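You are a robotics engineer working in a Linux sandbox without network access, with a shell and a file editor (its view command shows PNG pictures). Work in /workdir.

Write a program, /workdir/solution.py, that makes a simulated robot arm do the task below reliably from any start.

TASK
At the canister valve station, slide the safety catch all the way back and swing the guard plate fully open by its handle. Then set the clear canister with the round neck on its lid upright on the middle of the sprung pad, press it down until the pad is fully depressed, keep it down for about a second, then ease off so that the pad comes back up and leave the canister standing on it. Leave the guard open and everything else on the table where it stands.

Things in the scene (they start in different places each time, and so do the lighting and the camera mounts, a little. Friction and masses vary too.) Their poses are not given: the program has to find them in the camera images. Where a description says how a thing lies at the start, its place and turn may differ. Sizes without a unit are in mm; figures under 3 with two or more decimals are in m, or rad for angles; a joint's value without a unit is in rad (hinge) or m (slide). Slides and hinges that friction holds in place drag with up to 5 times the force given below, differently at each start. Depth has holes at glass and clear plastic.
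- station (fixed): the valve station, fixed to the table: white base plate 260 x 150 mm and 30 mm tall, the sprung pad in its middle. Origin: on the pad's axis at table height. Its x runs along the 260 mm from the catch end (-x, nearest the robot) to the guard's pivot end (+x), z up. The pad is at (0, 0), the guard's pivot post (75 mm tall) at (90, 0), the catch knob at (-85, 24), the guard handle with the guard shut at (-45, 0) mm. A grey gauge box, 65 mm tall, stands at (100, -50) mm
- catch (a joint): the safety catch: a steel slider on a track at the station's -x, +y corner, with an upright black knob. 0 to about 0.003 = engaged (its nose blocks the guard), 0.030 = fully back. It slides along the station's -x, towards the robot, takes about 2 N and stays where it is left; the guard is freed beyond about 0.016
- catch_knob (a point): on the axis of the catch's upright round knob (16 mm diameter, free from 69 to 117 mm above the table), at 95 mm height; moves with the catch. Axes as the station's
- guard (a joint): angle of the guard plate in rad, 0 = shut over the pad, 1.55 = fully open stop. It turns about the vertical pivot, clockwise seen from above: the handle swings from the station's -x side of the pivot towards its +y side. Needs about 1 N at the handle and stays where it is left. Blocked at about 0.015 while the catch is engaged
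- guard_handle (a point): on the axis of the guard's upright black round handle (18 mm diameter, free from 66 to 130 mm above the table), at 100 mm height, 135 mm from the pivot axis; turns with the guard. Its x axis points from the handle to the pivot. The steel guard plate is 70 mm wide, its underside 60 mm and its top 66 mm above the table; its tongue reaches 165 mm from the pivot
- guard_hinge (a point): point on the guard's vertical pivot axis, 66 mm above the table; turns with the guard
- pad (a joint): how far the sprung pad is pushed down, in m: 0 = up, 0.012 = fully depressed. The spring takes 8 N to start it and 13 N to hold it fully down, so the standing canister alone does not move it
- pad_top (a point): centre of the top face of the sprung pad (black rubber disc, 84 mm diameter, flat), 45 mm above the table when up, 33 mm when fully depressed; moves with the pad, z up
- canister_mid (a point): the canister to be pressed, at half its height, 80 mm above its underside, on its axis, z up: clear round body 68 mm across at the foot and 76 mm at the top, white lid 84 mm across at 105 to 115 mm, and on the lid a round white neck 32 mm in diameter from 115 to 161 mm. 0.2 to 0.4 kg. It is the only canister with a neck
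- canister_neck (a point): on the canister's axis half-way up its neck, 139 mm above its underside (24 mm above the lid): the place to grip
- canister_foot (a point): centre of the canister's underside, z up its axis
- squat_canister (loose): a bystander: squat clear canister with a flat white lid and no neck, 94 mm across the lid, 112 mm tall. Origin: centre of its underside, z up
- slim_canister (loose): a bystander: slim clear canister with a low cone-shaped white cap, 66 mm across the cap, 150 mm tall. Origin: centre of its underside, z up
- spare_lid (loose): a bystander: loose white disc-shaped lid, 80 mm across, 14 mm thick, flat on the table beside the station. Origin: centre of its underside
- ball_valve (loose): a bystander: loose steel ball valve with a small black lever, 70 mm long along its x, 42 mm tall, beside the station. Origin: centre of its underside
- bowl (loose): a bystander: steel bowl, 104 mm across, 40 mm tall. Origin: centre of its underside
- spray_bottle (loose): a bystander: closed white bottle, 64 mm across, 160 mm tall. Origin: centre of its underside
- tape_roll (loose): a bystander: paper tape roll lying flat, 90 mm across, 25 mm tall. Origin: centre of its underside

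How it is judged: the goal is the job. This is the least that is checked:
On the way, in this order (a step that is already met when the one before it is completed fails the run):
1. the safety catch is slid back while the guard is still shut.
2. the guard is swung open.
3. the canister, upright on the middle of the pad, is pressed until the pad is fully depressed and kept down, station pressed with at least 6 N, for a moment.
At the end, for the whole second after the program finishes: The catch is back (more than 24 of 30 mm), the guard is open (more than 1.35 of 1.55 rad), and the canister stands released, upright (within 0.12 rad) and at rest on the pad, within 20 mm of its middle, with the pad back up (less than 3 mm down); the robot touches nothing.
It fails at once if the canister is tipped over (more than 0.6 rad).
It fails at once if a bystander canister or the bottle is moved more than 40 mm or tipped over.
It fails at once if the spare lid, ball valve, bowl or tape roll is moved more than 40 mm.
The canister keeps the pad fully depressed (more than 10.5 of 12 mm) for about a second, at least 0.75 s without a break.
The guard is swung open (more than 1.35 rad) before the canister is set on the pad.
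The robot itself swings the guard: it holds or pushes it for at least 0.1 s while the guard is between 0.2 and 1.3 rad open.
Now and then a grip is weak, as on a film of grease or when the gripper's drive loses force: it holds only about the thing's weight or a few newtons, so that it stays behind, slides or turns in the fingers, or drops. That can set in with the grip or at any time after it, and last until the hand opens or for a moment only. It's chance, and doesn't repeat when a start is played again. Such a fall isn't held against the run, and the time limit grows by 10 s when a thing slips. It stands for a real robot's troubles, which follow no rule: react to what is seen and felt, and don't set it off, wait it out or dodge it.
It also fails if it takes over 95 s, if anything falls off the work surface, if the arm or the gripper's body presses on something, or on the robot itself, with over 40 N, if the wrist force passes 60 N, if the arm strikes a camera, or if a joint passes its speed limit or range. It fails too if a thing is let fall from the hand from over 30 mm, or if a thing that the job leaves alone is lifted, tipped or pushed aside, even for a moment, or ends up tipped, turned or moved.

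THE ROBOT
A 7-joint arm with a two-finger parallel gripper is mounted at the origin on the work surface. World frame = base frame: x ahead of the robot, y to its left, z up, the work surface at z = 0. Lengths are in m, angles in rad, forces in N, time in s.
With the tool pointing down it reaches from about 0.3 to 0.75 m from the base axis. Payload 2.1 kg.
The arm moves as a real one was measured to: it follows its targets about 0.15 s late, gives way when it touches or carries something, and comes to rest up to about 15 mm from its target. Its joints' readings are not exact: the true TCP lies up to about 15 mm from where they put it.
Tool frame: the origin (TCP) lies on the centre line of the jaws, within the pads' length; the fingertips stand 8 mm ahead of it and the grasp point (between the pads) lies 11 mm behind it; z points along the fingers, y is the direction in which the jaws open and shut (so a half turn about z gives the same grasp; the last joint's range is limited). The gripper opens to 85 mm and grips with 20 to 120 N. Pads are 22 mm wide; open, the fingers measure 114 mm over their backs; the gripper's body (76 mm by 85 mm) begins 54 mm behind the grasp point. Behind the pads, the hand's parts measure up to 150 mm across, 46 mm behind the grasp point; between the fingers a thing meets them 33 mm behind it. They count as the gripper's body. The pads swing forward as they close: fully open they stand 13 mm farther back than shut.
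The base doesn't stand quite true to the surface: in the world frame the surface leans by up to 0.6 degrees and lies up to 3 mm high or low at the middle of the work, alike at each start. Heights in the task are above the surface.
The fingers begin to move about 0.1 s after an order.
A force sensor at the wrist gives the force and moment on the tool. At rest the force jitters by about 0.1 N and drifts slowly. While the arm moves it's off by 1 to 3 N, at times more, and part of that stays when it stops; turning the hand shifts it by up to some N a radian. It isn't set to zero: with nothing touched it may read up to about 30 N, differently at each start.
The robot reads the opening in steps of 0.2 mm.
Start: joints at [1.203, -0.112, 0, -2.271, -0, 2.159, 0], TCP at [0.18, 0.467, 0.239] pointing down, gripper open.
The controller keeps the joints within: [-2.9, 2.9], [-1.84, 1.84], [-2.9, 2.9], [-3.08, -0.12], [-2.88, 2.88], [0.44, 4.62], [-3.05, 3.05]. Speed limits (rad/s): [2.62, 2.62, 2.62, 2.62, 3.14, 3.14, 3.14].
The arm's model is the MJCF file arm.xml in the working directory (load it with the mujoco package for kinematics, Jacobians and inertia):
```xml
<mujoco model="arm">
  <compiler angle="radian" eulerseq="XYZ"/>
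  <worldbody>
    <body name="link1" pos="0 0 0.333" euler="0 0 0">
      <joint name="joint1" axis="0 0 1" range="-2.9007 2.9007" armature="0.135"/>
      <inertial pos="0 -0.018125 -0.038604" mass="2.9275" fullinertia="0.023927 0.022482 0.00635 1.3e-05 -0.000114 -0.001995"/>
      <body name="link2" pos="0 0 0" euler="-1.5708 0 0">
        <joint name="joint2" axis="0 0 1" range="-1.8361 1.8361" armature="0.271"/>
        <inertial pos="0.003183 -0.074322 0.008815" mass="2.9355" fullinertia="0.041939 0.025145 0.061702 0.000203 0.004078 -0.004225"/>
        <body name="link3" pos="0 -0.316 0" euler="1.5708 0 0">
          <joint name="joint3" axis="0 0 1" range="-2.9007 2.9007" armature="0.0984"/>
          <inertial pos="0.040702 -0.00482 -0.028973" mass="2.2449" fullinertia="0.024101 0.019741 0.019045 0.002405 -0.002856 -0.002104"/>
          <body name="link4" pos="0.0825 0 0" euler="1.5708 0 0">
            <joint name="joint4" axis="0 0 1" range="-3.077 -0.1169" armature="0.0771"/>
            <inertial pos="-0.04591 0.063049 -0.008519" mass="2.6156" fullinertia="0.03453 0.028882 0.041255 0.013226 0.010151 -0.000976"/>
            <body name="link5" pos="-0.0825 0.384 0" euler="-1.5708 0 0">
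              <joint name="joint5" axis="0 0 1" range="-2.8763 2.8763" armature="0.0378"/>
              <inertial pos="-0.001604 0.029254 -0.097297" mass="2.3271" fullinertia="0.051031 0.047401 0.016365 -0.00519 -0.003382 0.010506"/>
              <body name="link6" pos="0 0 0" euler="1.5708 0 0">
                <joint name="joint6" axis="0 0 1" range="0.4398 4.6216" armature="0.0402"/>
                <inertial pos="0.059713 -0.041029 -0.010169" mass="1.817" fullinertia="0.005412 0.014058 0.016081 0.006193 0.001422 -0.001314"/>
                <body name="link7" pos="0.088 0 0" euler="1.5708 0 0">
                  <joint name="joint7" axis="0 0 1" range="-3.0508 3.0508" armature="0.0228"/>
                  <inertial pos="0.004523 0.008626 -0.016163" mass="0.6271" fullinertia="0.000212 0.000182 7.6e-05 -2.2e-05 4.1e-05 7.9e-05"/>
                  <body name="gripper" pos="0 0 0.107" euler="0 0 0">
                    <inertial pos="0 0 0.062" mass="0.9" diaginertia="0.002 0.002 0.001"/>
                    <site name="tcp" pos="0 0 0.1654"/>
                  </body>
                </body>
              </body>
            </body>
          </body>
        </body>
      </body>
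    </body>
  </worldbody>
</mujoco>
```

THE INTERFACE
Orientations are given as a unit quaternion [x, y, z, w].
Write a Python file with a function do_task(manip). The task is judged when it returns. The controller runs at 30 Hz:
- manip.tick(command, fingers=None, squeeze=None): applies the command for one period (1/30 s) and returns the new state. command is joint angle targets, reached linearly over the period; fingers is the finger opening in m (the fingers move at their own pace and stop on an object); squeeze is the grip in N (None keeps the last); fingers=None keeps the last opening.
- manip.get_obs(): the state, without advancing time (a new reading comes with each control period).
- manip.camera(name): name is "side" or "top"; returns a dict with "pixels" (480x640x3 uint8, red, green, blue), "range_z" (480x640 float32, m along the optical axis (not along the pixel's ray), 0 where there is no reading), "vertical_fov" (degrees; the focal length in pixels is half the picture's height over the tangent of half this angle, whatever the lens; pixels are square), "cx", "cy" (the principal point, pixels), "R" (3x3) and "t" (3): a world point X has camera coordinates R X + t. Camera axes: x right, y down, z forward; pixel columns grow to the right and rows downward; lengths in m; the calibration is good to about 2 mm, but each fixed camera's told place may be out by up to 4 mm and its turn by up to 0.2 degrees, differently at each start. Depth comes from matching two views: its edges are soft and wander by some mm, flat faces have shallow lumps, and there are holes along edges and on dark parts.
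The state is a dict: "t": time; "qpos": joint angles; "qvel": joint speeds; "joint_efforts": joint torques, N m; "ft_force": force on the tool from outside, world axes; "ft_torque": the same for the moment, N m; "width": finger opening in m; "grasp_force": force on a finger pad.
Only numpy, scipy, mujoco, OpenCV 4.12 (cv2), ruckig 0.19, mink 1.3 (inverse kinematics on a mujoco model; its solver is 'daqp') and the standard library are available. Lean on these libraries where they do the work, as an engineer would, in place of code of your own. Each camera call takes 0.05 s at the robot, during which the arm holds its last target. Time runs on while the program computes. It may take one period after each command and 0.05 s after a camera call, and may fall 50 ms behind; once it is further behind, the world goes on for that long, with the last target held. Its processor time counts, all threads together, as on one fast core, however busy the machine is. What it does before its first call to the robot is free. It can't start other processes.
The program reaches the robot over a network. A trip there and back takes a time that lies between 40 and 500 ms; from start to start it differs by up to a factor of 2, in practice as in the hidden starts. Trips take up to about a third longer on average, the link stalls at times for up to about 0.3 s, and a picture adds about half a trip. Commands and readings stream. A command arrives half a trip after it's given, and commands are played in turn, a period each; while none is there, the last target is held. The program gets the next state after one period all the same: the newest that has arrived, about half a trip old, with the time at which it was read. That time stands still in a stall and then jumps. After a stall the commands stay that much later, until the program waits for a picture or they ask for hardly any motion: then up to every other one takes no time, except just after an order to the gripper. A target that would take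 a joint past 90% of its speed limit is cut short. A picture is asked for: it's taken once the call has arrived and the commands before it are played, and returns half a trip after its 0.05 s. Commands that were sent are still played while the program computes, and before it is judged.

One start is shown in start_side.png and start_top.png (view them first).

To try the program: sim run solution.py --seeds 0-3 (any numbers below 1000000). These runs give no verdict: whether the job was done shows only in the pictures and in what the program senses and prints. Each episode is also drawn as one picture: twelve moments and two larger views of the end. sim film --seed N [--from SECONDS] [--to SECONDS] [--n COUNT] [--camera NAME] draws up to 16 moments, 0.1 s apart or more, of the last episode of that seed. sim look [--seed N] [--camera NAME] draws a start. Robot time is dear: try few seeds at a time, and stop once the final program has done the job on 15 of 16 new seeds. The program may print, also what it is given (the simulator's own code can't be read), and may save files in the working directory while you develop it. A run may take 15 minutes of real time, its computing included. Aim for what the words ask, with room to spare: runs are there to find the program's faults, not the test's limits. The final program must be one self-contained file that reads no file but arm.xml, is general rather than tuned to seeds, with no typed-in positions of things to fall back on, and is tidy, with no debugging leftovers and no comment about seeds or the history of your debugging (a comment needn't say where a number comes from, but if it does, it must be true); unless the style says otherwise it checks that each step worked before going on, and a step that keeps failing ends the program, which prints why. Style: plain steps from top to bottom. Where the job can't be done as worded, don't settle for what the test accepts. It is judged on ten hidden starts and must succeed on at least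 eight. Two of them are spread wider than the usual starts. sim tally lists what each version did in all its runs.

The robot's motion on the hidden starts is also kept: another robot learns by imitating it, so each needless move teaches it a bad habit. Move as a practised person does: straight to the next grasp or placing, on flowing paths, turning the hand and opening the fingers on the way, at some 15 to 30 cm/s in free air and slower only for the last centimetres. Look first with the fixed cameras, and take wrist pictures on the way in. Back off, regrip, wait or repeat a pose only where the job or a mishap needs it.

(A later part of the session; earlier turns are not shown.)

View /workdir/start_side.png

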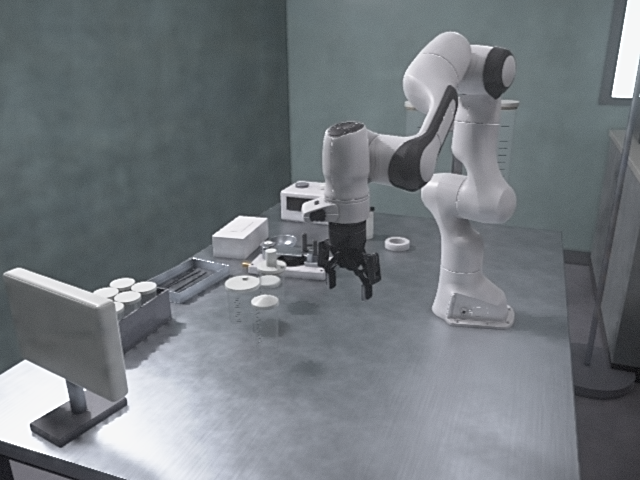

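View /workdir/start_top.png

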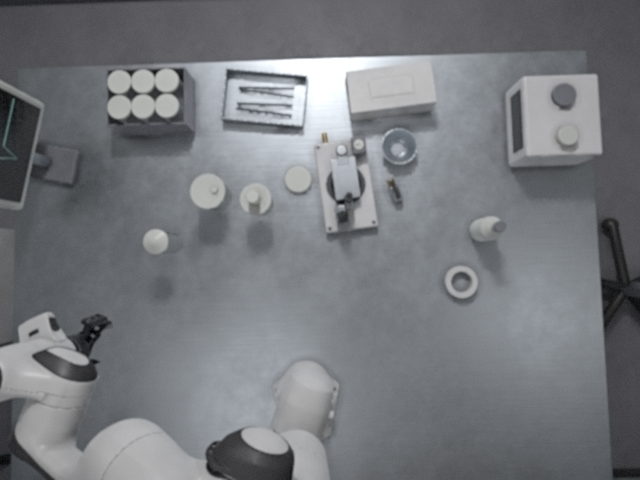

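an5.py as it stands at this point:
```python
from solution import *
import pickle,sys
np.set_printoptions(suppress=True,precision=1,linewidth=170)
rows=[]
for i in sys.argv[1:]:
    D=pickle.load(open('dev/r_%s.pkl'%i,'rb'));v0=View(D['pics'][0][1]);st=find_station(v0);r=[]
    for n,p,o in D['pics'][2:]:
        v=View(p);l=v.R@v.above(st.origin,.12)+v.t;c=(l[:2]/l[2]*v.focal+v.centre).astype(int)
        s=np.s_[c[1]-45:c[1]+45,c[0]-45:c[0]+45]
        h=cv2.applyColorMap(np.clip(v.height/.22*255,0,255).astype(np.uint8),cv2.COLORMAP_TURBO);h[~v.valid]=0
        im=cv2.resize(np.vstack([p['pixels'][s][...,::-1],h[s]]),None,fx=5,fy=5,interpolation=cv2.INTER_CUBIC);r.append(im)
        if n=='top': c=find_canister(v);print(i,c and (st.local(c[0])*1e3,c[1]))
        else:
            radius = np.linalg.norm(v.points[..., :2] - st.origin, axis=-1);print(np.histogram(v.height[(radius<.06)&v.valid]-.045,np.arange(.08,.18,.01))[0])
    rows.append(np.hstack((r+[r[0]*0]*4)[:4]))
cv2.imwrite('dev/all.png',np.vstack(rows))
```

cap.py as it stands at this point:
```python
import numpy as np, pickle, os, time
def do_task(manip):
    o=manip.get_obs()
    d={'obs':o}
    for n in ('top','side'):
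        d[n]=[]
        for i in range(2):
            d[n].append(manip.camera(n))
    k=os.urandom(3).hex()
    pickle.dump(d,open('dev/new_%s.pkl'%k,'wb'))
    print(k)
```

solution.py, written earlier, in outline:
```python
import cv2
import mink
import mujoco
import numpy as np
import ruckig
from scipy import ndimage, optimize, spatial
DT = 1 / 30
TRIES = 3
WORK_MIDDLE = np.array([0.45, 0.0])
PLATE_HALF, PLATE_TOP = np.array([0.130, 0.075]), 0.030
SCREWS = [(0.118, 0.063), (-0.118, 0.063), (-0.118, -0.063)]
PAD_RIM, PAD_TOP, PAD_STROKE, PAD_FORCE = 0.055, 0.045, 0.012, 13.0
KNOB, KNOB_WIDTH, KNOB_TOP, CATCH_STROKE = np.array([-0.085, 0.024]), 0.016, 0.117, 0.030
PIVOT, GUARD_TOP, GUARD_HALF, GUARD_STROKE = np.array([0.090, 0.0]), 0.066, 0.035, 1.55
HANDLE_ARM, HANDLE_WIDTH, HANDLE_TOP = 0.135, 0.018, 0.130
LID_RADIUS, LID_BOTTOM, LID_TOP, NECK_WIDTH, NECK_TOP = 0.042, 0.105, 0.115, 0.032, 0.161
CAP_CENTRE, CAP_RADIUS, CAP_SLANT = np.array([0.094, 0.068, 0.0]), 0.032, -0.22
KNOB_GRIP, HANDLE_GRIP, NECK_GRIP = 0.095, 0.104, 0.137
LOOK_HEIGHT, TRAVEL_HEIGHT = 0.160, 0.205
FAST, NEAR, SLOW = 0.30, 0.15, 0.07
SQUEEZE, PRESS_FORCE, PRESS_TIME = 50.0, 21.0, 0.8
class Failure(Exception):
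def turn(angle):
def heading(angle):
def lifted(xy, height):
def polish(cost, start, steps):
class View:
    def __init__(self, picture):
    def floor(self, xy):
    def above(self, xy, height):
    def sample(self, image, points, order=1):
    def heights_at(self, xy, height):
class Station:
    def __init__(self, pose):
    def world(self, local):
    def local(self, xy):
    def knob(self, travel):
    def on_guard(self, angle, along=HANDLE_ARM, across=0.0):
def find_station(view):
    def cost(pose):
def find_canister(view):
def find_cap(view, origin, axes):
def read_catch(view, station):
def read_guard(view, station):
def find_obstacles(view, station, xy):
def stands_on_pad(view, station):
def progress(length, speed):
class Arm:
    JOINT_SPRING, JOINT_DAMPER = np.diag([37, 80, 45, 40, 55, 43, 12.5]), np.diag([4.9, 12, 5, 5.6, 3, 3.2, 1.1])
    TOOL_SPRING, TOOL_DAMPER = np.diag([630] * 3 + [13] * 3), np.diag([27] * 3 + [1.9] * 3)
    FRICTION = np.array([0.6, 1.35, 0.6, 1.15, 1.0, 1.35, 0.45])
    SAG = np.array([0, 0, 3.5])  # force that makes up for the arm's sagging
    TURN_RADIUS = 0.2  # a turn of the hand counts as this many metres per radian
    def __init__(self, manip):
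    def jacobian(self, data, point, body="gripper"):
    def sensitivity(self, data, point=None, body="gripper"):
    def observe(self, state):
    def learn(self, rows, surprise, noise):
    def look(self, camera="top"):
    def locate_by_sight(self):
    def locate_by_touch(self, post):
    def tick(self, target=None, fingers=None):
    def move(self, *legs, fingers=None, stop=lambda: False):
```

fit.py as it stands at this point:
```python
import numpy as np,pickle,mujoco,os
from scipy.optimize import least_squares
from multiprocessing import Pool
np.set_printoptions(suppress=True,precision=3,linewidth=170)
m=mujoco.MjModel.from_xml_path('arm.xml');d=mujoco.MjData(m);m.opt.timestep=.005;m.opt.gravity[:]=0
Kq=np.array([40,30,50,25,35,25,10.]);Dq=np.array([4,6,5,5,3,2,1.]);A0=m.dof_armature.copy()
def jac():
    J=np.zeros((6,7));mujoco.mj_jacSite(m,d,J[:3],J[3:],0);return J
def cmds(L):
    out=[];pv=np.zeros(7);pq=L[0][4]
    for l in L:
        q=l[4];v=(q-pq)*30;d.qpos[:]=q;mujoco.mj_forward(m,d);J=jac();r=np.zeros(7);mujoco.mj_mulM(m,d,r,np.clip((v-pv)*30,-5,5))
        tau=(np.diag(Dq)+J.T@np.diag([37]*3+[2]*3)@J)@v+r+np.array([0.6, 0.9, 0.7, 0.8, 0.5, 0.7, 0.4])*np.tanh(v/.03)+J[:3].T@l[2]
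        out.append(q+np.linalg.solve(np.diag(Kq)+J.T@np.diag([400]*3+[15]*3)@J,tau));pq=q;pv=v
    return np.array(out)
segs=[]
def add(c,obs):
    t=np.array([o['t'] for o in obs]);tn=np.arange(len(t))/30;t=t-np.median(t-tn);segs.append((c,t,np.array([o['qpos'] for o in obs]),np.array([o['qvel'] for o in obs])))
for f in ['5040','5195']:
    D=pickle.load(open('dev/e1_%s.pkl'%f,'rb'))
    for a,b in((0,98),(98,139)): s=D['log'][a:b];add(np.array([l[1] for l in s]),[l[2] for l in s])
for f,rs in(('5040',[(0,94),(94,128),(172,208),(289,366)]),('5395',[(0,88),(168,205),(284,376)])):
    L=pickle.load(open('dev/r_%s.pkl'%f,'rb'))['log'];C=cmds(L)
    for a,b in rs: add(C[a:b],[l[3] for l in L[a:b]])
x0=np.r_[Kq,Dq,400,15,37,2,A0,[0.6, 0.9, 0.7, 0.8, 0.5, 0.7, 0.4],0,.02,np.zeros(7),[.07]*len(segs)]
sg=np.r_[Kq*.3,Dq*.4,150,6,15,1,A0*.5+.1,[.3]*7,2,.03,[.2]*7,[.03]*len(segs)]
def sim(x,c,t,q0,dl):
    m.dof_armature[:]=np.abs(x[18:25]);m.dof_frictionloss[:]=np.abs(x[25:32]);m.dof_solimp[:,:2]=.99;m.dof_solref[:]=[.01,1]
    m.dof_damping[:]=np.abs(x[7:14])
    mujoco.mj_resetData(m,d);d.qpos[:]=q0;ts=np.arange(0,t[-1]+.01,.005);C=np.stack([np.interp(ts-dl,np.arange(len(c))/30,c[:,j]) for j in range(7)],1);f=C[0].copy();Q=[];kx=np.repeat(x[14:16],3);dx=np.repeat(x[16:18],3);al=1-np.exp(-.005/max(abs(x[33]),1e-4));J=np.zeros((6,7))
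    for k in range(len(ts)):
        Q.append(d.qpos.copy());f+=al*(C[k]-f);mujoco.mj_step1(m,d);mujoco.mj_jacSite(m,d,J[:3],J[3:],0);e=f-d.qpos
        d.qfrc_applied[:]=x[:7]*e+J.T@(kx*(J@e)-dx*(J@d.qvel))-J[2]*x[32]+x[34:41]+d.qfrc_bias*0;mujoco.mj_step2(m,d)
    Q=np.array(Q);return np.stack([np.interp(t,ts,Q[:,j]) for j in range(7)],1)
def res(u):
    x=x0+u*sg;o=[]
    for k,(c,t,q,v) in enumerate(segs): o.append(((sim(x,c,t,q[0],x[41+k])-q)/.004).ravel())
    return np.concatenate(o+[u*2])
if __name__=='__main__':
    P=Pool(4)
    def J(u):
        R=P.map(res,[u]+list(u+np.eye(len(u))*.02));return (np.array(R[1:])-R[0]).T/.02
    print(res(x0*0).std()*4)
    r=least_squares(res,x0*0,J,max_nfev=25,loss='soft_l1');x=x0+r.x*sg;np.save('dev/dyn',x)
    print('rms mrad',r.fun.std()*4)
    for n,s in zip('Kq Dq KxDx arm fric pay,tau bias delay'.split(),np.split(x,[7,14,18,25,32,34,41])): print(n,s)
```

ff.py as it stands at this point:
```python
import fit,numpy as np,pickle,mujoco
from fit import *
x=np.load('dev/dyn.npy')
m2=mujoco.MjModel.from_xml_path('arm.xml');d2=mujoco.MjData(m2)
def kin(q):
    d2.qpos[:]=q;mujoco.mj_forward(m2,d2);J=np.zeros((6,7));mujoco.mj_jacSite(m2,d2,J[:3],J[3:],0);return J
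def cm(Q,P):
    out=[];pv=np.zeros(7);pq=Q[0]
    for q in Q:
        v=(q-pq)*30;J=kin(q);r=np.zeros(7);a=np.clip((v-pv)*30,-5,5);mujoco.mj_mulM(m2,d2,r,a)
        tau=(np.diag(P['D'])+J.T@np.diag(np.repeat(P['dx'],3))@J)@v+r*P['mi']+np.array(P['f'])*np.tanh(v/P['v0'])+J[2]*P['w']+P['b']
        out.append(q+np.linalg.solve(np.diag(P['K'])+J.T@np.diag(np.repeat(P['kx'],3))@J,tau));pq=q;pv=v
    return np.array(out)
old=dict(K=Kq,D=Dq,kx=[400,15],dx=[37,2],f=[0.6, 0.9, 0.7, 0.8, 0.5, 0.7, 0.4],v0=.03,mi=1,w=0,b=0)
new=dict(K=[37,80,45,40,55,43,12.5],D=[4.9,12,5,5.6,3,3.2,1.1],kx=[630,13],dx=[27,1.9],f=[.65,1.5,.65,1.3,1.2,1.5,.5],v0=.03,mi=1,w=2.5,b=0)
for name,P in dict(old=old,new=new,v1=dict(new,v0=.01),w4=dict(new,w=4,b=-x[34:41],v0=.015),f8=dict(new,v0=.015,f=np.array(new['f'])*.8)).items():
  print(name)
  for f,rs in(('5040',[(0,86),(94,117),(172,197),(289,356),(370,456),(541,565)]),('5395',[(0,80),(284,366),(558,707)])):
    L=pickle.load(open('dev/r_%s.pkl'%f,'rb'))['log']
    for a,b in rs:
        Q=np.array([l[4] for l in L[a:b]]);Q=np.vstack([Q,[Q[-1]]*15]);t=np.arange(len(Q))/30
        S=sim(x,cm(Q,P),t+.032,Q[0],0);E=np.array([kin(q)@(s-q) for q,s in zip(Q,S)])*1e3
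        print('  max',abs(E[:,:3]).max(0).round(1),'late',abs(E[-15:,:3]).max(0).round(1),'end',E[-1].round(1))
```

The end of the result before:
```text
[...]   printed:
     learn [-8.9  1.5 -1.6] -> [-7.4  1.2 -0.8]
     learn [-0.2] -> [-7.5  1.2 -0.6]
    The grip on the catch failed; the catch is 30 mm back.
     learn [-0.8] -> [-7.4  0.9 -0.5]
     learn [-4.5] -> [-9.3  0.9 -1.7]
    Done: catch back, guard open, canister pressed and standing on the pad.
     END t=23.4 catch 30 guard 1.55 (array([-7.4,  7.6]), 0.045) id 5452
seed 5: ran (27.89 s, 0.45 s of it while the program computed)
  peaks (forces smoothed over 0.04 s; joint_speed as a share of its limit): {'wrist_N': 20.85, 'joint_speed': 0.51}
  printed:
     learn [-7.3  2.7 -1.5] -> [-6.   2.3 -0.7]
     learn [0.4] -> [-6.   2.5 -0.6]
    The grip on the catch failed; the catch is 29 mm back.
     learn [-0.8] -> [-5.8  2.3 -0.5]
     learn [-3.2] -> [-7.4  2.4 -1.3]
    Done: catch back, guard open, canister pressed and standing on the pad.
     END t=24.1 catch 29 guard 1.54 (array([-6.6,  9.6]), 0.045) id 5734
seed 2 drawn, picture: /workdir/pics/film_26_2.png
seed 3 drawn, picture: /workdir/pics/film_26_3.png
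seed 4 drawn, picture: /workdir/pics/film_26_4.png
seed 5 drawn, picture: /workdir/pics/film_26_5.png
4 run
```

```bash
cd /workdir; python show.py 5194 | head -12;  python show.py 5452 | head -9; python show.py 5734 | head -9;python show.py 4879; python an5.py 4879 5194
```

View /workdir/dev/plot.png

```text
look     0.00-0.10 0 None [ 0. -0.  0.  0.] 85.4 [-0.  -0.  -0.1] 0.0
move     0.10-3.40 93 True [ 0.1  1.8 -1.3  6. ] 50.0 [-0.3 -2.3 -2.1] 0.0
settle   3.40-3.58 98 None [ 1.3  1.4 -2.3  6. ] 50.0 [-0.  -1.8 -0.1] 0.0
look     3.58-3.71 98 None [ 1.6  1.3 -1.6  6. ] 50.0 [-0.  -2.  -0.5] 0.0
move     3.71-4.47 121 True [ 0.1  1.6 -1.8  6. ] 50.0 [ 0.5 -1.8 -1.4] 0.0
grip     4.47-4.90 134 True [ 1.7 -0.4 -1.7  4.5] 14.8 [ 2.6  6.2 -3.2] 52.6
move     4.90-5.50 152 True [10.5  0.8 -2.1  3.3] 14.8 [ 5.9 -1.  -4.6] 52.7
settle   5.70-6.08 169 None [-0.4  0.2 -2.5 -4.6] 14.8 [6.  2.2 3.8] 53.5
release  6.08-6.41 179 None [-0.9  0.3 -0.9 -4.9] 30.8 [ 0.2 -1.3 -1.3] 0.0
move     6.41-8.57 244 True [ 1.  -8.4 -0.1  1.4] 69.9 [ 1.  -0.5 -0.8] 0.0
look     8.57-8.77 244 None [ 2.  -1.3  0.2  0.3] 69.9 [ 0.1 -2.  -0.7] 0.0
move     8.77-11.04 312 True [ 0.1  1.5 -0.9  4.3] 60.0 [-0.1 -1.7 -1.8] 0.0
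look     0.00-0.09 0 None [ 0. -0. -0. -0.] 85.4 [-0.1  0.1 -0. ] 0.0
move     0.09-3.34 91 True [-0.4  2.   2.7  4.6] 50.0 [ 1.7  4.8 -1.1] 0.0
settle   3.34-3.51 96 None [ 1.   1.6 -2.7  4.6] 50.0 [1.4 5.4 0.1] 0.0
look     3.51-3.65 96 None [ 1.5  1.5 -1.6  4.7] 50.0 [ 1.5  5.5 -0.3] 0.0
move     3.65-4.42 119 True [-2.7  1.9 20.8  4.6] 50.0 [1.4 5.2 1.2] 0.0
grip     4.42-5.03 137 True [ 0.2  0.1 -1.1  5.1] 14.8 [-0.7  2.6  6.1] 53.2
move     5.03-5.67 156 True [18.2 -4.  -1.2  2.4] 14.8 [ 3.7  3.3 -1. ] 53.2
settle   5.86-6.03 167 None [ 1.7 -0.3 -1.5  0.8] 14.8 [ 2.4  3.2 -2.6] 53.1
release  6.03-6.43 179 None [-1.7  0.3 -0.8  0.6] 26.9 [ 1.   4.7 -0.6] 0.0
look     0.00-0.11 0 None [ 0.  0.  0. -0.] 85.4 [-0.  -0.1 -0. ] 0.0
move     0.11-3.32 90 True [-0.4  2.   2.   4.8] 50.0 [ 3.  -2.3  0. ] 0.0
settle   3.32-3.45 94 None [ 0.9  1.7 -2.8  4.8] 50.0 [ 3.4 -2.1 -0.1] 0.0
look     3.45-3.60 94 None [ 1.4  1.6 -1.5  4.7] 50.0 [ 3.5 -1.7 -0.1] 0.0
move     3.60-4.37 117 True [-1.7  2.   6.   2.2] 50.0 [ 5.1 -2.  -0.3] 0.0
grip     4.37-4.87 132 True [ 1.5 -0.9 -1.3  1.8] 14.8 [ 2.6  8.1 -3.4] 53.1
move     4.87-5.50 151 True [11.6 -0.8 -1.8 -2. ] 14.8 [ 6.4 -2.  -2.2] 53.6
settle   5.70-5.87 162 None [ 2.3  0.2 -2.1 -3.1] 14.8 [ 6.5 -2.4  5.1] 54.1
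release  5.87-6.20 172 None [-2.9  0.3 -0.6 -3.8] 26.9 [ 3.6 -2.1 -0.7] 0.0
look     0.00-0.21 0 None [ 0. -0. -0. -0.] 85.4 [-0.1 -0.1  0.1] 0.0
move     0.21-3.68 98 True [ 0.2  1.8 -0.7  4.5] 50.0 [-2.9 -1.8 -1. ] 0.0
settle   3.68-3.82 102 None [ 1.3  1.2 -2.9  4.4] 50.0 [-2.7 -0.7  0.4] 0.0
look     3.82-3.97 102 None [ 1.7  0.9 -1.7  4.5] 50.0 [-2.5 -0.9  0.4] 0.0
move     3.97-4.73 125 True [ 0.1  1.1 -1.2 -3. ] 50.0 [-1.6 -1.2 -0.5] 0.0
grip     4.73-5.27 141 True [ 1.6 -1.4 -1.  -2.2] 15.6 [ -7.5 -10.5   0.1] 12.7
move     5.27-5.87 159 True [20.8 -5.  -1.1 -1.2] 14.8 [ 4.7 -3.1 -2.4] 53.8
settle   6.07-6.20 169 None [ 8.2 -2.4 -1.3 -1.9] 14.8 [ 4.9 -2.1 -2.7] 53.6
release  6.20-6.60 181 None [-0.  -1.2 -0.  -4.3] 29.4 [-0.1 -2.6 -0.2] 0.0
move     6.60-8.77 246 True [ 1.1 -7.5 -0.1  1.3] 69.9 [-2.4  0.1 -0.5] 0.0
look     8.77-8.97 246 None [ 2.5 -1.8  0.1  0.4] 69.9 [-2.3 -0.8 -0.3] 0.0
move     8.97-10.73 299 True [ 0.2  2.1 10.   4.3] 50.0 [-2.7 -0.8 -0.7] 0.0
settle   10.73-10.93 305 None [ 1.1  1.  -3.3  3.1] 50.0 [-2.6 -1.1 -0.1] 0.0
look     10.93-11.12 305 None [ 1.7  0.6 -1.7  3. ] 50.0 [-2.6 -0.9  0.3] 0.0
move     11.12-11.88 328 True [ 0.4  1.7 -1.2  3. ] 50.0 [-2.3 -1.6 -1.1] 0.0
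grip     11.88-12.32 341 True [ 0.7 -2.4 -1.7 -2.1] 14.8 [ 3.9 10.1 -2.2] 53.6
move     12.32-12.65 351 True [ 6.7 -0.9 -1.7  0.4] 14.8 [ 3.7 -0.9 -4.1] 53.6
settle   12.85-13.21 368 None [ 1.6  0.1 -2.  -2.2] 14.8 [4.7 0.6 4.3] 54.5
release  13.21-13.55 378 None [-0.3  0.1 -0.7 -2.3] 28.2 [-2.4 -0.6 -0.6] 0.0
move     13.55-15.68 442 True [ 1.7 -3.8 -0.2  0.6] 69.9 [-1.9  0.5  0.4] 0.0
look     15.68-15.82 442 None [ 2.4 -1.9  0.1  0.4] 69.9 [-2.7 -0.7 -0.1] 0.0
move     15.82-18.09 510 True [-0.6  0.7 13.1  5.2] 60.0 [-1.8 -0.9 -0.2] 0.0
grip     18.09-18.69 528 True [ 1.2 -0.2 -1.6  5.3] 17.0 [-5.1  0.5  0.6] 51.6
move     18.69-20.39 579 True [-10.9   4.3  -0.8 109. ] 17.0 [-4.7  4.9 -2.5] 52.5
settle   20.59-20.73 589 None [ 1.8  2.7 -0.6  5.7] 17.0 [-8.7  5.1 -1.2] 56.6
release  20.73-21.16 602 None [1.7 0.1 0.3 6. ] 32.7 [-3.   1.6 -0. ] 0.0
move     21.16-23.79 681 True [-0.7 -0.9  7.6  2. ] 65.0 [-3.1  1.2  0.7] 0.0
grip     23.79-24.32 697 True [ 0.9 -0.3  0.1  2.2] 30.9 [-2.2  0.9 -2.3] 49.5
move     24.32-27.76 800 True [-1.2  1.4  5.4  2. ] 30.9 [-4.8  2.6  3.4] 50.2
settle   30.19-30.36 878 None [ 0.4 -0.2  2.3  2.3] 30.9 [-3.2  0.8 -2.6] 49.9
release  30.36-30.89 894 None [ 0.6 -0.3  0.   2.3] 65.0 [-3.4  1.  -0. ] 0.0
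move     30.89-31.62 916 True [  4.1  -1.2 -24.7   2.4] 65.0 [-3.  -0.1  0.5] 0.0
look     31.62-31.96 916 None [ 2.1 -0.2  3.2  2.5] 65.0 [-3.5  1.3 -0.2] 0.0
4879 (array([ 73.9, 472.5]), 0)
4879 (array([ 72.5, 473.4]), 0)
4879 (array([ 73.8, 472.5]), 0)
[ 1  9 73 45 11  9  7  0  0]
4879 (array([-6.3,  9.7]), 0.045)
5194 (array([ 60.2, 543.4]), 0)
[ 3  9 56 88 34 16 14  0  0]
5194 (array([-6.4, 13.1]), 0.045)
```

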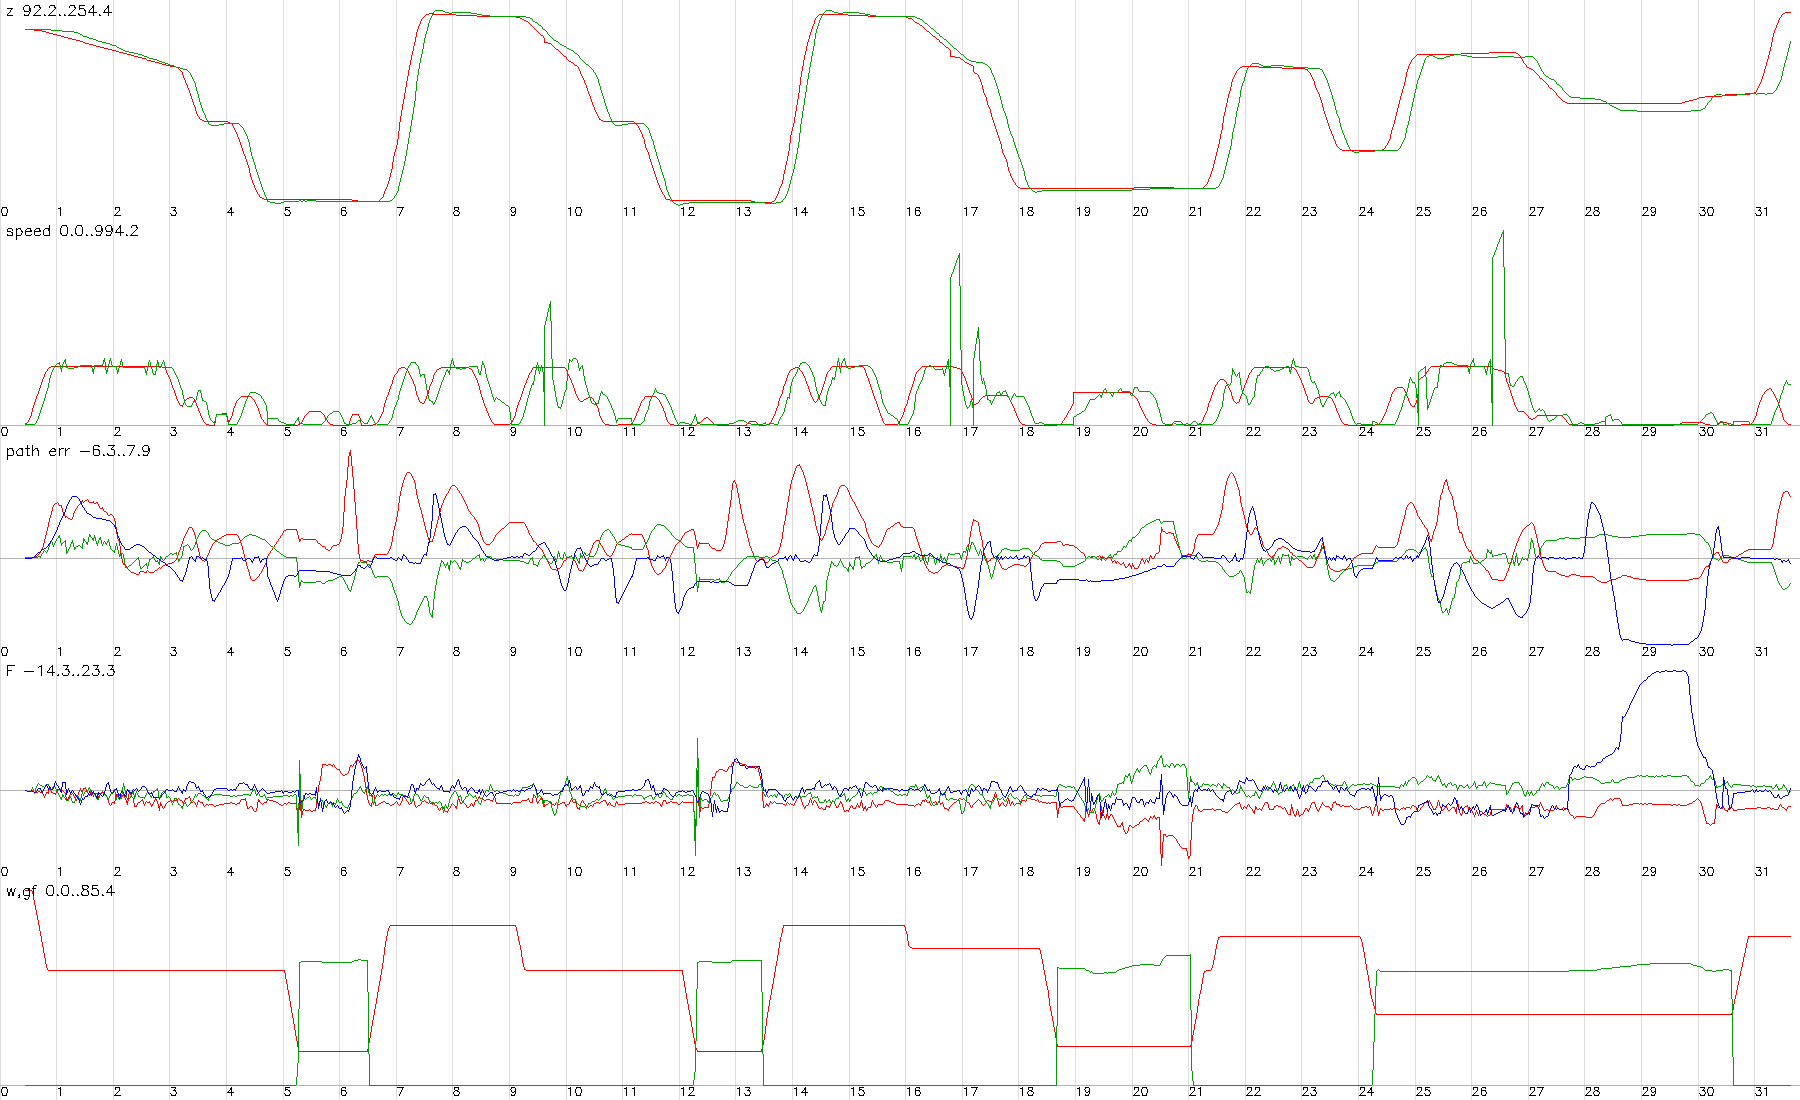

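```bash
cd /workdir; cat > an6.py <<'E'
from solution import *
import pickle,glob
np.set_printoptions(suppress=True,precision=2,linewidth=170)
m=mujoco.MjModel.from_xml_path('arm.xml');d=mujoco.MjData(m)
def kin(q):
    d.qpos[:]=q;mujoco.mj_forward(m,d);J=np.zeros((6,7));mujoco.mj_jacSite(m,d,J[:3],J[3:],0);return J
A=[];b=[]
for f in ['5040','5395','4879','5194','5452','5734']:
    L=pickle.load(open('dev/r_%s.pkl'%f,'rb'))['log'];old=f in('5040','5395');C=[]
    for l in L:
        J=kin(l[4]);K=np.diag([40,30,50,25,35,25,10])+J.T@np.diag([400]*3+[15]*3)@J if old else Arm.JOINT_SPRING+J.T@Arm.TOOL_SPRING@J
        C.append(l[4]+np.linalg.solve(K,J[:3].T@(l[2]+(0 if old else Arm.SAG))))
    C=np.array(C);Q=np.array([l[4] for l in L])
    for i in range(8,len(L)):
        o=L[i][3]
        if np.ptp(C[i-7:i+1],axis=0).max()<.004 and abs(o['qvel']).max()<.01:
            J=kin(o['qpos']);e=C[i-3]-o['qpos']
            A.append(np.c_[np.diag(e),J[:3].T@J[:3]@e,J[3:].T@J[3:]@e,np.eye(7),J[2]]);b.append(o['joint_efforts']-d.qfrc_bias)
    i=max(range(len(L)),key=lambda i:-L[i][2][2])
    for k in (i-45,i): kin(L[k][3]['qpos']);print(f,'tool z',d.site_xmat[0].reshape(3,3)[:,2]*1e3,(L[k][1]-L[k][0])*1e3)
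A=np.vstack(A);b=np.concatenate(b);x=np.linalg.lstsq(A,b,rcond=None)[0];print(len(b)/7,x,(A@x-b).std())
def strip(p,o):
    v=View(p);kin(o['qpos']);P=d.site_xpos[0];R=d.site_xmat[0].reshape(3,3);s=np.cross(R[:,2],P-v.eye);s/=np.linalg.norm(s)
    a,bb=np.meshgrid(np.arange(-.37,.03,.0005),np.arange(-.08,.0801,.0005),indexing='ij')
    im=np.exp(v.sample(v.shade,P+a[...,None]*R[:,2]-bb[...,None]*s));return im/np.percentile(im,97),s
ims=[]
S=[strip(D['side'][0],D['obs']) for D in [pickle.load(open('dev/s%02d.pkl'%s,'rb')) for s in range(16)]];print(S[0][1]);ims.append(np.mean([s[0] for s in S],0))
for f in ['5040','5395','4881','5195']:
    P=pickle.load(open('dev/e1_%s.pkl'%f,'rb'))['pics'][3];im,s=strip(P['side'],P['obs']);ims.append(im);print(s)
ims=[np.dstack([(np.clip(i,0,1)**.7*255).astype(np.uint8)]*3) for i in ims]
for i in ims:
    for x in(160,160-76,160+76): i[::4,x]=(0,0,255)
cv2.imwrite('dev/all.png',np.hstack(ims))
E
python an6.py
```

View /workdir/dev/all.png

```text
5040 tool z [ -19.61    3.52 -999.8 ] [-1.12 32.48 -7.58 -9.58]
5040 tool z [ -25.74    7.94 -999.64] [ -3.22   2.54 -14.46   2.34]
5395 tool z [ -19.6    -0.08 -999.81] [-3.77  1.2   3.95  2.15]
5395 tool z [ -21.29   -0.07 -999.77] [ -1.93   1.27 -13.43   2.58]
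4879 tool z [  -7.7     5.75 -999.95] [-1.28  1.44  9.27  2.03]
4879 tool z [ -13.63    9.01 -999.87] [-1.6   1.7  -6.26  2.09]
5194 tool z [  -9.06    1.79 -999.96] [-1.51  1.71  9.18  2.67]
5194 tool z [ -16.63    4.41 -999.85] [-1.68  1.86 -7.06  2.79]
5452 tool z [  -6.65    3.04 -999.97] [-1.08  2.06  4.7   2.12]
5452 tool z [ -14.99    5.54 -999.87] [-1.4   2.21 -5.94  2.16]
5734 tool z [  -7.51    2.39 -999.97] [-1.16  1.77  6.68  1.8 ]
5734 tool z [ -13.93    3.93 -999.9 ] [-1.48  1.88 -4.51  1.83]
346.0 [ 62.98  47.03  40.51  17.26  41.28  25.15  29.71 681.92 -19.     0.18   0.27   0.15  -0.61   0.08  -0.02   0.01   0.7 ] 0.2007838301835198
[-0.95 -0.33  0.  ]
[-0.93 -0.36  0.02]
[-0.92 -0.39  0.02]
[-0.95 -0.33  0.02]
[-0.93 -0.36  0.02]
```

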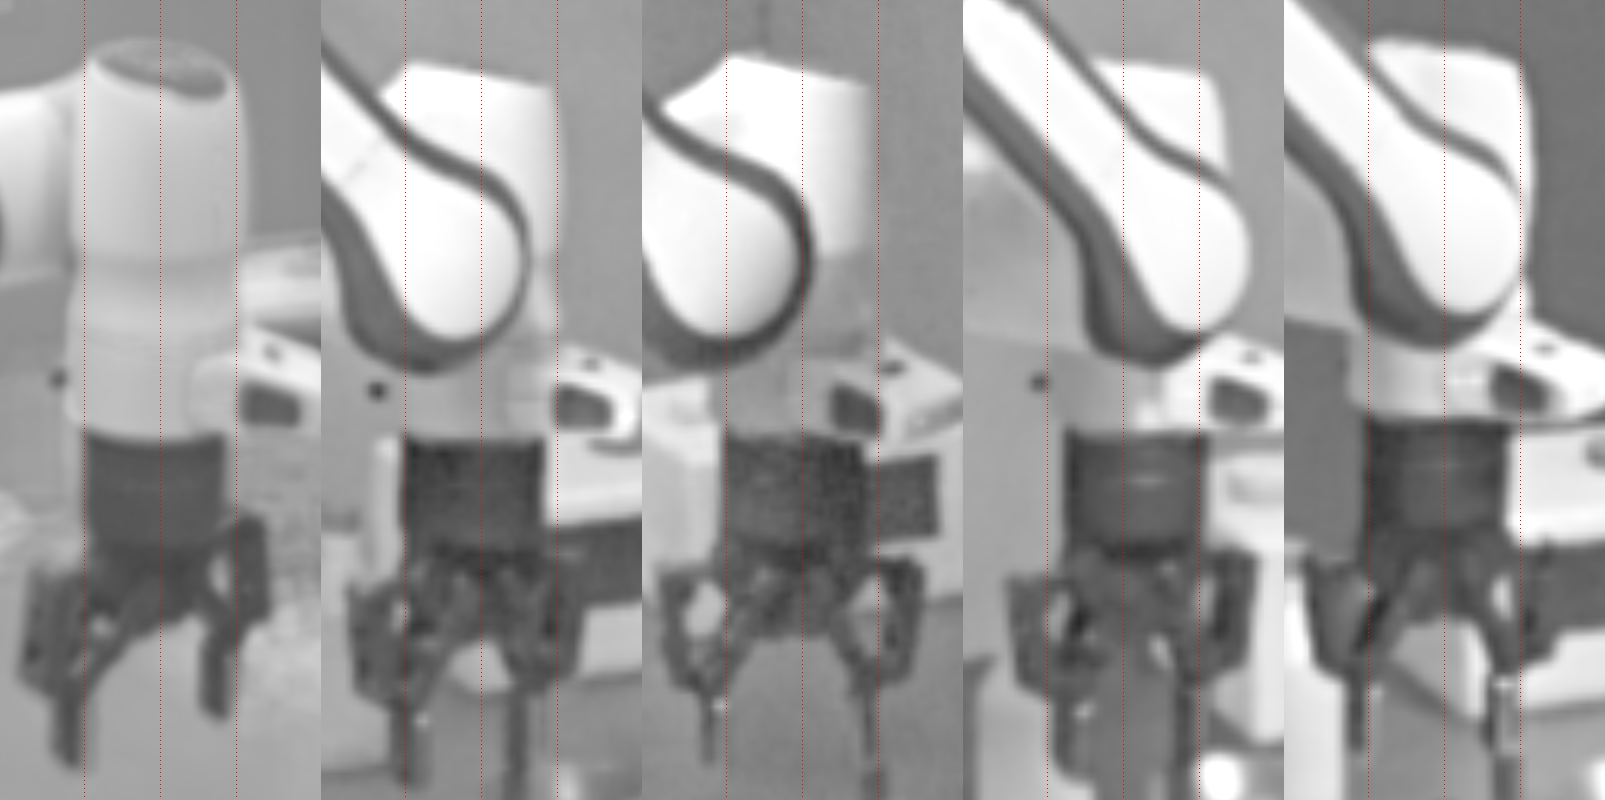

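```bash
cd /workdir; python - <<'E'
s=open('fit.py').read()
s=s.replace("def cmds(L):","def cmds(L,old=True):").replace("        out.append(q+np.linalg","""        if not old:
            tau=(np.diag([4.9, 12, 5, 5.6, 3, 3.2, 1.1])+J.T@np.diag([27]*3+[1.9]*3)@J)@v+r+np.array([0.6, 1.35, 0.6, 1.15, 1.0, 1.35, 0.45])*np.tanh(v/.02)+J[:3].T@(l[2]+[0,0,3.5])
            out.append(q+np.linalg.solve(np.diag([37, 80, 45, 40, 55, 43, 12.5])+J.T@np.diag([630]*3+[13]*3)@J,tau));pq=q;pv=v;continue
        out.append(q+np.linalg""")
s=s.replace("def add(c,obs):","FE=[]\ndef add(c,obs,f0=None):\n    FE.append(np.array([o['ft_force']-f0 if f0 is not None else np.zeros(3) for o in obs]))")
s=s.replace("x0=np.r_","""for f,rs in(('5194',[(0,98,0),(98,130,0),(179,244,0)]),('4879',[(0,102,0),(378,442,0),(602,690,0),(328,378,1),(795,880,2)]),('5040',[(117,172,1),(450,530,2)])):
    L=pickle.load(open('dev/r_%s.pkl'%f,'rb'))['log'];C=cmds(L,f=='5040')
    for a,b,k in rs: add(C[a:b],[l[3] for l in L[a:b]],None if k==0 else L[a if k==1 else b+14][3]['ft_force'])
x0=np.r_""",1)
s=s.replace("def sim(x,c,t,q0,dl):","def sim(x,c,t,q0,dl,fe=None):").replace("    for k in range(len(ts)):","    F=np.zeros((len(ts),3)) if fe is None else np.stack([np.interp(ts,t,fe[:,j]) for j in range(3)],1)\n    for k in range(len(ts)):").replace("+d.qfrc_bias*0","+F[k]@J[:3]").replace("x[41+k])","x[41+k],FE[k])")
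open('fit.py','w').write(s)
E
time OMP_NUM_THREADS=1 python fit.py
cat > an7.py <<'E'
# systematic joint offsets from cap sightings, touches and where the canister ended up
from solution import *
import solution,pickle,sys
np.set_printoptions(suppress=True,precision=1,linewidth=170)
m=mujoco.MjModel.from_xml_path('arm.xml');d=mujoco.MjData(m)
def kin(q): d.qpos[:]=q;mujoco.mj_kinematics(m,d);return d.site_xpos[0].copy(),d.site_xmat[0].reshape(3,3).copy()
runs=[]
for f in sys.argv[1:]:
    D=pickle.load(open('dev/r_%s.pkl'%f,'rb'));L=D['log'];v=View(D['pics'][0][1]);st=find_station(v)
    q=D['pics'][1][2]['qpos'];kin(q);l=d.body('link6');ax=l.xmat.reshape(3,3);cap=l.xpos+ax@CAP_CENTRE+find_cap(View(D['pics'][1][1]),l.xpos,ax)
    g=[e for e in D['ev'] if e[0]=='grip'];T=[]
    for e in g:
        if 0.016<e[6]<.02: T.append((L[e[3]+1][3]['qpos'],st.on_guard(0)));ih=e[3]
    T.append((L[g[0][3]+1][3]['qpos'],st.knob(.0015)))
    e=[e for e in D['ev'] if e[0]=='settle' and e[3]>ih][0];T.append((L[e[3]-1][3]['qpos'],st.on_guard(1.55)))
    can=find_canister(v)[0];end=find_canister(View(D['pics'][-1][1]))[0];ic=[e for e in g if e[3]>ih][-1][3]
    ip=max(range(ic,len(L)),key=lambda i:-L[i][2][2])
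    runs.append((q,cap,T,L[ic+1][3]['qpos'],L[ip][3]['qpos'],can,end))
def res(x,pr=False):
    mu=x[:7]*1e-3;cc=np.r_[x[7:9]*1e-3,0];o=[]
    for k,(q,cap,T,qa,qb,can,end) in enumerate(runs):
        sh=x[9+10*k:12+10*k]*1e-3;dq=mu+x[12+10*k:19+10*k]*1e-3
        kin(q+dq);l=d.body('link6');r=list((cap-l.xpos-l.xmat.reshape(3,3)@cc-sh)*1e3/[.7,.7,2])
        for qq,p in T: P,R=kin(qq+dq);r.append((p-(P-R[:,2]*.01+sh)[:2])@R[:2,1]*1e3/1.2)
        P,R=kin(qa+dq);off=(np.r_[can,P[2]-.137]-P-sh)@R;off[1]=0
        P,R=kin(qb+dq);r+=list((end-(P+sh+R@off)[:2])*1e3/1.5)
        if pr: print(np.array(r),sh*1e3,(dq-mu)*1e3)
        o+=r+list(sh*1e3/2.5)+list((dq-mu)*1e3/2)
    return np.r_[o,x[:7]/15,(x[7]-88)/1.5,(x[8]-69)/3]
x=optimize.least_squares(res,np.r_[np.zeros(7),88,69,np.zeros(10*len(runs))]).x;res(x,True);print(x[:9])
for q in (runs[0][0],runs[0][3],runs[0][4]): a,A=kin(q);b,B=kin(q+x[:7]*1e-3);print((b-a)*1e3,(B-A)[:,2]*1e3)
E
python an7.py 5040 5395 4879 5194 5452 5734
```

```text
13.536747627336625
rms mrad 3.6677837256583024
Kq [47.187 75.948 48.086 40.463 48.756 45.247 12.288]
Dq [ 5.954 10.904  6.438  6.888  3.078  3.637  1.253]
KxDx [538.581  11.063  23.397   1.702]
arm [-0.     0.686  0.075  0.173  0.029  0.094  0.057]
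fric [0.824 1.598 0.671 1.11  1.803 1.581 0.458]
pay,tau [3.086 0.027]
bias [ 0.038 -0.028 -0.109  0.521  0.119  0.291 -0.018]
delay [0.143 0.113 0.101 0.094 0.138 0.119 0.116 0.13  0.121 0.116 0.122 0.098 0.096 0.164 0.099 0.108 0.191 0.099 0.06  0.104 0.111]
[ 0.1 -1.   0.7 -0.3  2.   3.7 24.5 -8. ] [  3.1 -22.1   0.3] [ 15.7   0.7  15.1   0.2 -14.4   0.4 -22.5]
[-1.1 -1.5 -0.3  0.2  1.9  0.2 -4.3  5.2] [ 2.4  2.2 -0.4] [-4.1 -1.4 -4.7 -0.1  1.9  0.3  0.1]
[-0.4 -2.3  0.1  0.3 -0.1  0.3  0.6  4.8] [ 4.9 -5.2  0.3] [-1.8  0.7 -1.8 -0.   3.6 -0.7  0. ]
[-0.7 -1.9  0.4  0.6  0.6  2.  -0.4  6.1] [ 3.1 -5.5  1.4] [-3.6 -0.4 -3.7  0.1  3.4 -0.3  0. ]
[-0.5 -1.1 -0.3  0.3  0.9  2.1 -0.7  4.5] [ 0.1 -6.2 -0.8] [-3.4 -0.  -3.3 -0.2  2.  -0.1  0. ]
[-0.4 -1.6 -0.2  0.3  0.   2.   0.7  5. ] [ 1.7 -5.7 -0.9] [-2.4  0.1 -1.7 -0.2  3.3 -0.   0. ]
[   24.8   -12.4    -7.    -14.4    -9.4   -23.  -1253.9    86.2    69.8]
[-9.6  9.  -2.4] [-25.4  -0.    0.3]
[-8.9 10.1 -1.8] [-25.8  -0.6   0.3]
[-8.7 10.2 -1.6] [-26.   -1.1   0.7]

real	1m5.880s
user	3m57.348s
sys	0m0.404s
```

```bash
cd /workdir; sed -i 's/mu=x\[:7\]\*1e-3/mu=x[:7]*1e-3*[1,1,1,1,1,1,0]/' an7.py;  python an7.py 5395 4879 5194 5452 5734; python - <<'E'
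s=open('ff.py').read()
s=s.replace("dict(old=old,new=new,v1=dict(new,v0=.01),w4=dict(new,w=4,b=-x[34:41],v0=.015),f8=dict(new,v0=.015,f=np.array(new['f'])*.8))","dict(cur=dict(new,w=3.5,v0=.02,f=[0.6, 1.35, 0.6, 1.15, 1.0, 1.35, 0.45]),n2=dict(K=[47,76,48,40,49,45,12],D=[6,11,6.4,6.9,3,3.6,1.25],kx=[540,11],dx=[23,1.7],f=[.75,1.45,.6,1,1.2,1.4,.42],v0=.02,mi=1,w=2.5,b=0))")
exec(s)
E
```

```text
[-0.  -0.5  0.1 -0.1 -1.5  0.2  0.1 -0. ] [-1.6  3.5  0.3] [ 1.1  0.1  1.1 -0.5  0.7 -0.2 -0. ]
[ 0.1 -0.1  0.   0.3 -0.3  0.1  0.7  0.2] [ 4.3 -0.9  0.1] [ 0.3 -0.2  0.3  0.9  0.2  0.4  0. ]
[0.1 0.7 0.5 1.2 0.3 0.5 0.5 1.1] [ 1.1 -2.3  1.7] [-0.7 -0.3 -0.8  0.  -0.7 -0.2  0. ]
[ 0.   0.  -0.   1.  -0.4  1.1  0.8  0.5] [-2.  -1.8 -0.2] [-0.5  0.3 -0.5 -0.5  0.  -0.2  0. ]
[ 0.   0.2 -0.1  0.8 -0.3  0.6  0.6  0.2] [-0.5 -0.9 -0.3] [-0.1  0.1 -0.1 -0.1 -0.2  0.   0. ]
[  9.6  -2.8  -5.5 -12.1   0.5 -11.5  -0.   88.1  71.6]
[-8.6  2.3 -4.6] [-20.7   1.7   0.2]
[-7.4 -4.6 -4.4] [-12.9 -16.3   0.3]
[-8.3  2.6 -4.5] [-20.7   0.6   0.7]
cur
  max [3.4 2.9 2.8] late [1.2 0.8 1.5] end [ 1.2  0.7 -1.5  0.7  2.5  2.3]
  max [1.5 1.6 3.8] late [1.5 1.5 2.5] end [ 1.5  1.5 -2.5  0.7  2.9 -0.1]
  max [2.6 1.1 1.8] late [2.5 0.2 0.9] end [ 2.5 -0.2 -0.9 -0.6 -2.3  2.1]
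  max [2.6 3.3 4. ] late [1.3 0.1 1.6] end [ 1.3 -0.1 -1.6 -0.4  1.4  1.4]
  max [2.9 2.3 3.1] late [0.9 0.3 0. ] end [ 0.9  0.3 -0.   0.4  0.8  0.2]
  max [2.4 1.1 3.1] late [1.7 1.1 2.3] end [ 1.6  1.   2.2 -1.5 -5.4 -0.1]
  max [3.5 2.7 2.2] late [0.9 0.8 1.6] end [ 0.9  0.7 -1.5  0.2  2.3  3.9]
  max [2.6 3.8 4. ] late [1.2 0.4 1.7] end [ 1.2  0.4 -1.6 -1.   1.2  1.2]
  max [3.2 3.  3.1] late [0.8 0.3 0.1] end [ 0.8  0.2 -0.1  0.3  0.9 -0.1]
n2
  max [3.6 2.  2.6] late [1.3 0.6 2.3] end [ 1.3  0.6 -2.2  0.6  1.8  0.8]
  max [1.7 1.4 3.2] late [1.7 1.4 3. ] end [ 1.7  1.4 -2.9  0.5  2.2 -0.3]
  max [2.7 0.8 1.8] late [2.5 0.4 1.8] end [ 2.5 -0.4 -1.8  0.1  0.1  4.8]
  max [2.3 4.3 3.4] late [1.7 0.3 2.1] end [ 1.7 -0.2 -2.1 -0.1  0.6 -1.1]
  max [1.9 3.3 2.8] late [1.2 0.4 1. ] end [ 1.2  0.4 -1.   0.5  0.9  2.7]
  max [2.4 1.2 2.7] late [1.3 1.2 1.2] end [ 1.3  1.1  1.2 -0.7 -2.7 -0.1]
  max [3.8 2.2 2.5] late [1.1 0.7 2.3] end [ 1.1  0.7 -2.3  0.3  1.6  4.1]
  max [2.3 4.6 3.4] late [1.6 0.5 2.2] end [ 1.6  0.5 -2.2 -0.4  0.5 -1.5]
  max [3.4 2.1 2.8] late [1.  0.4 1.1] end [ 1.   0.4 -1.1  0.4  1.   2.3]
```

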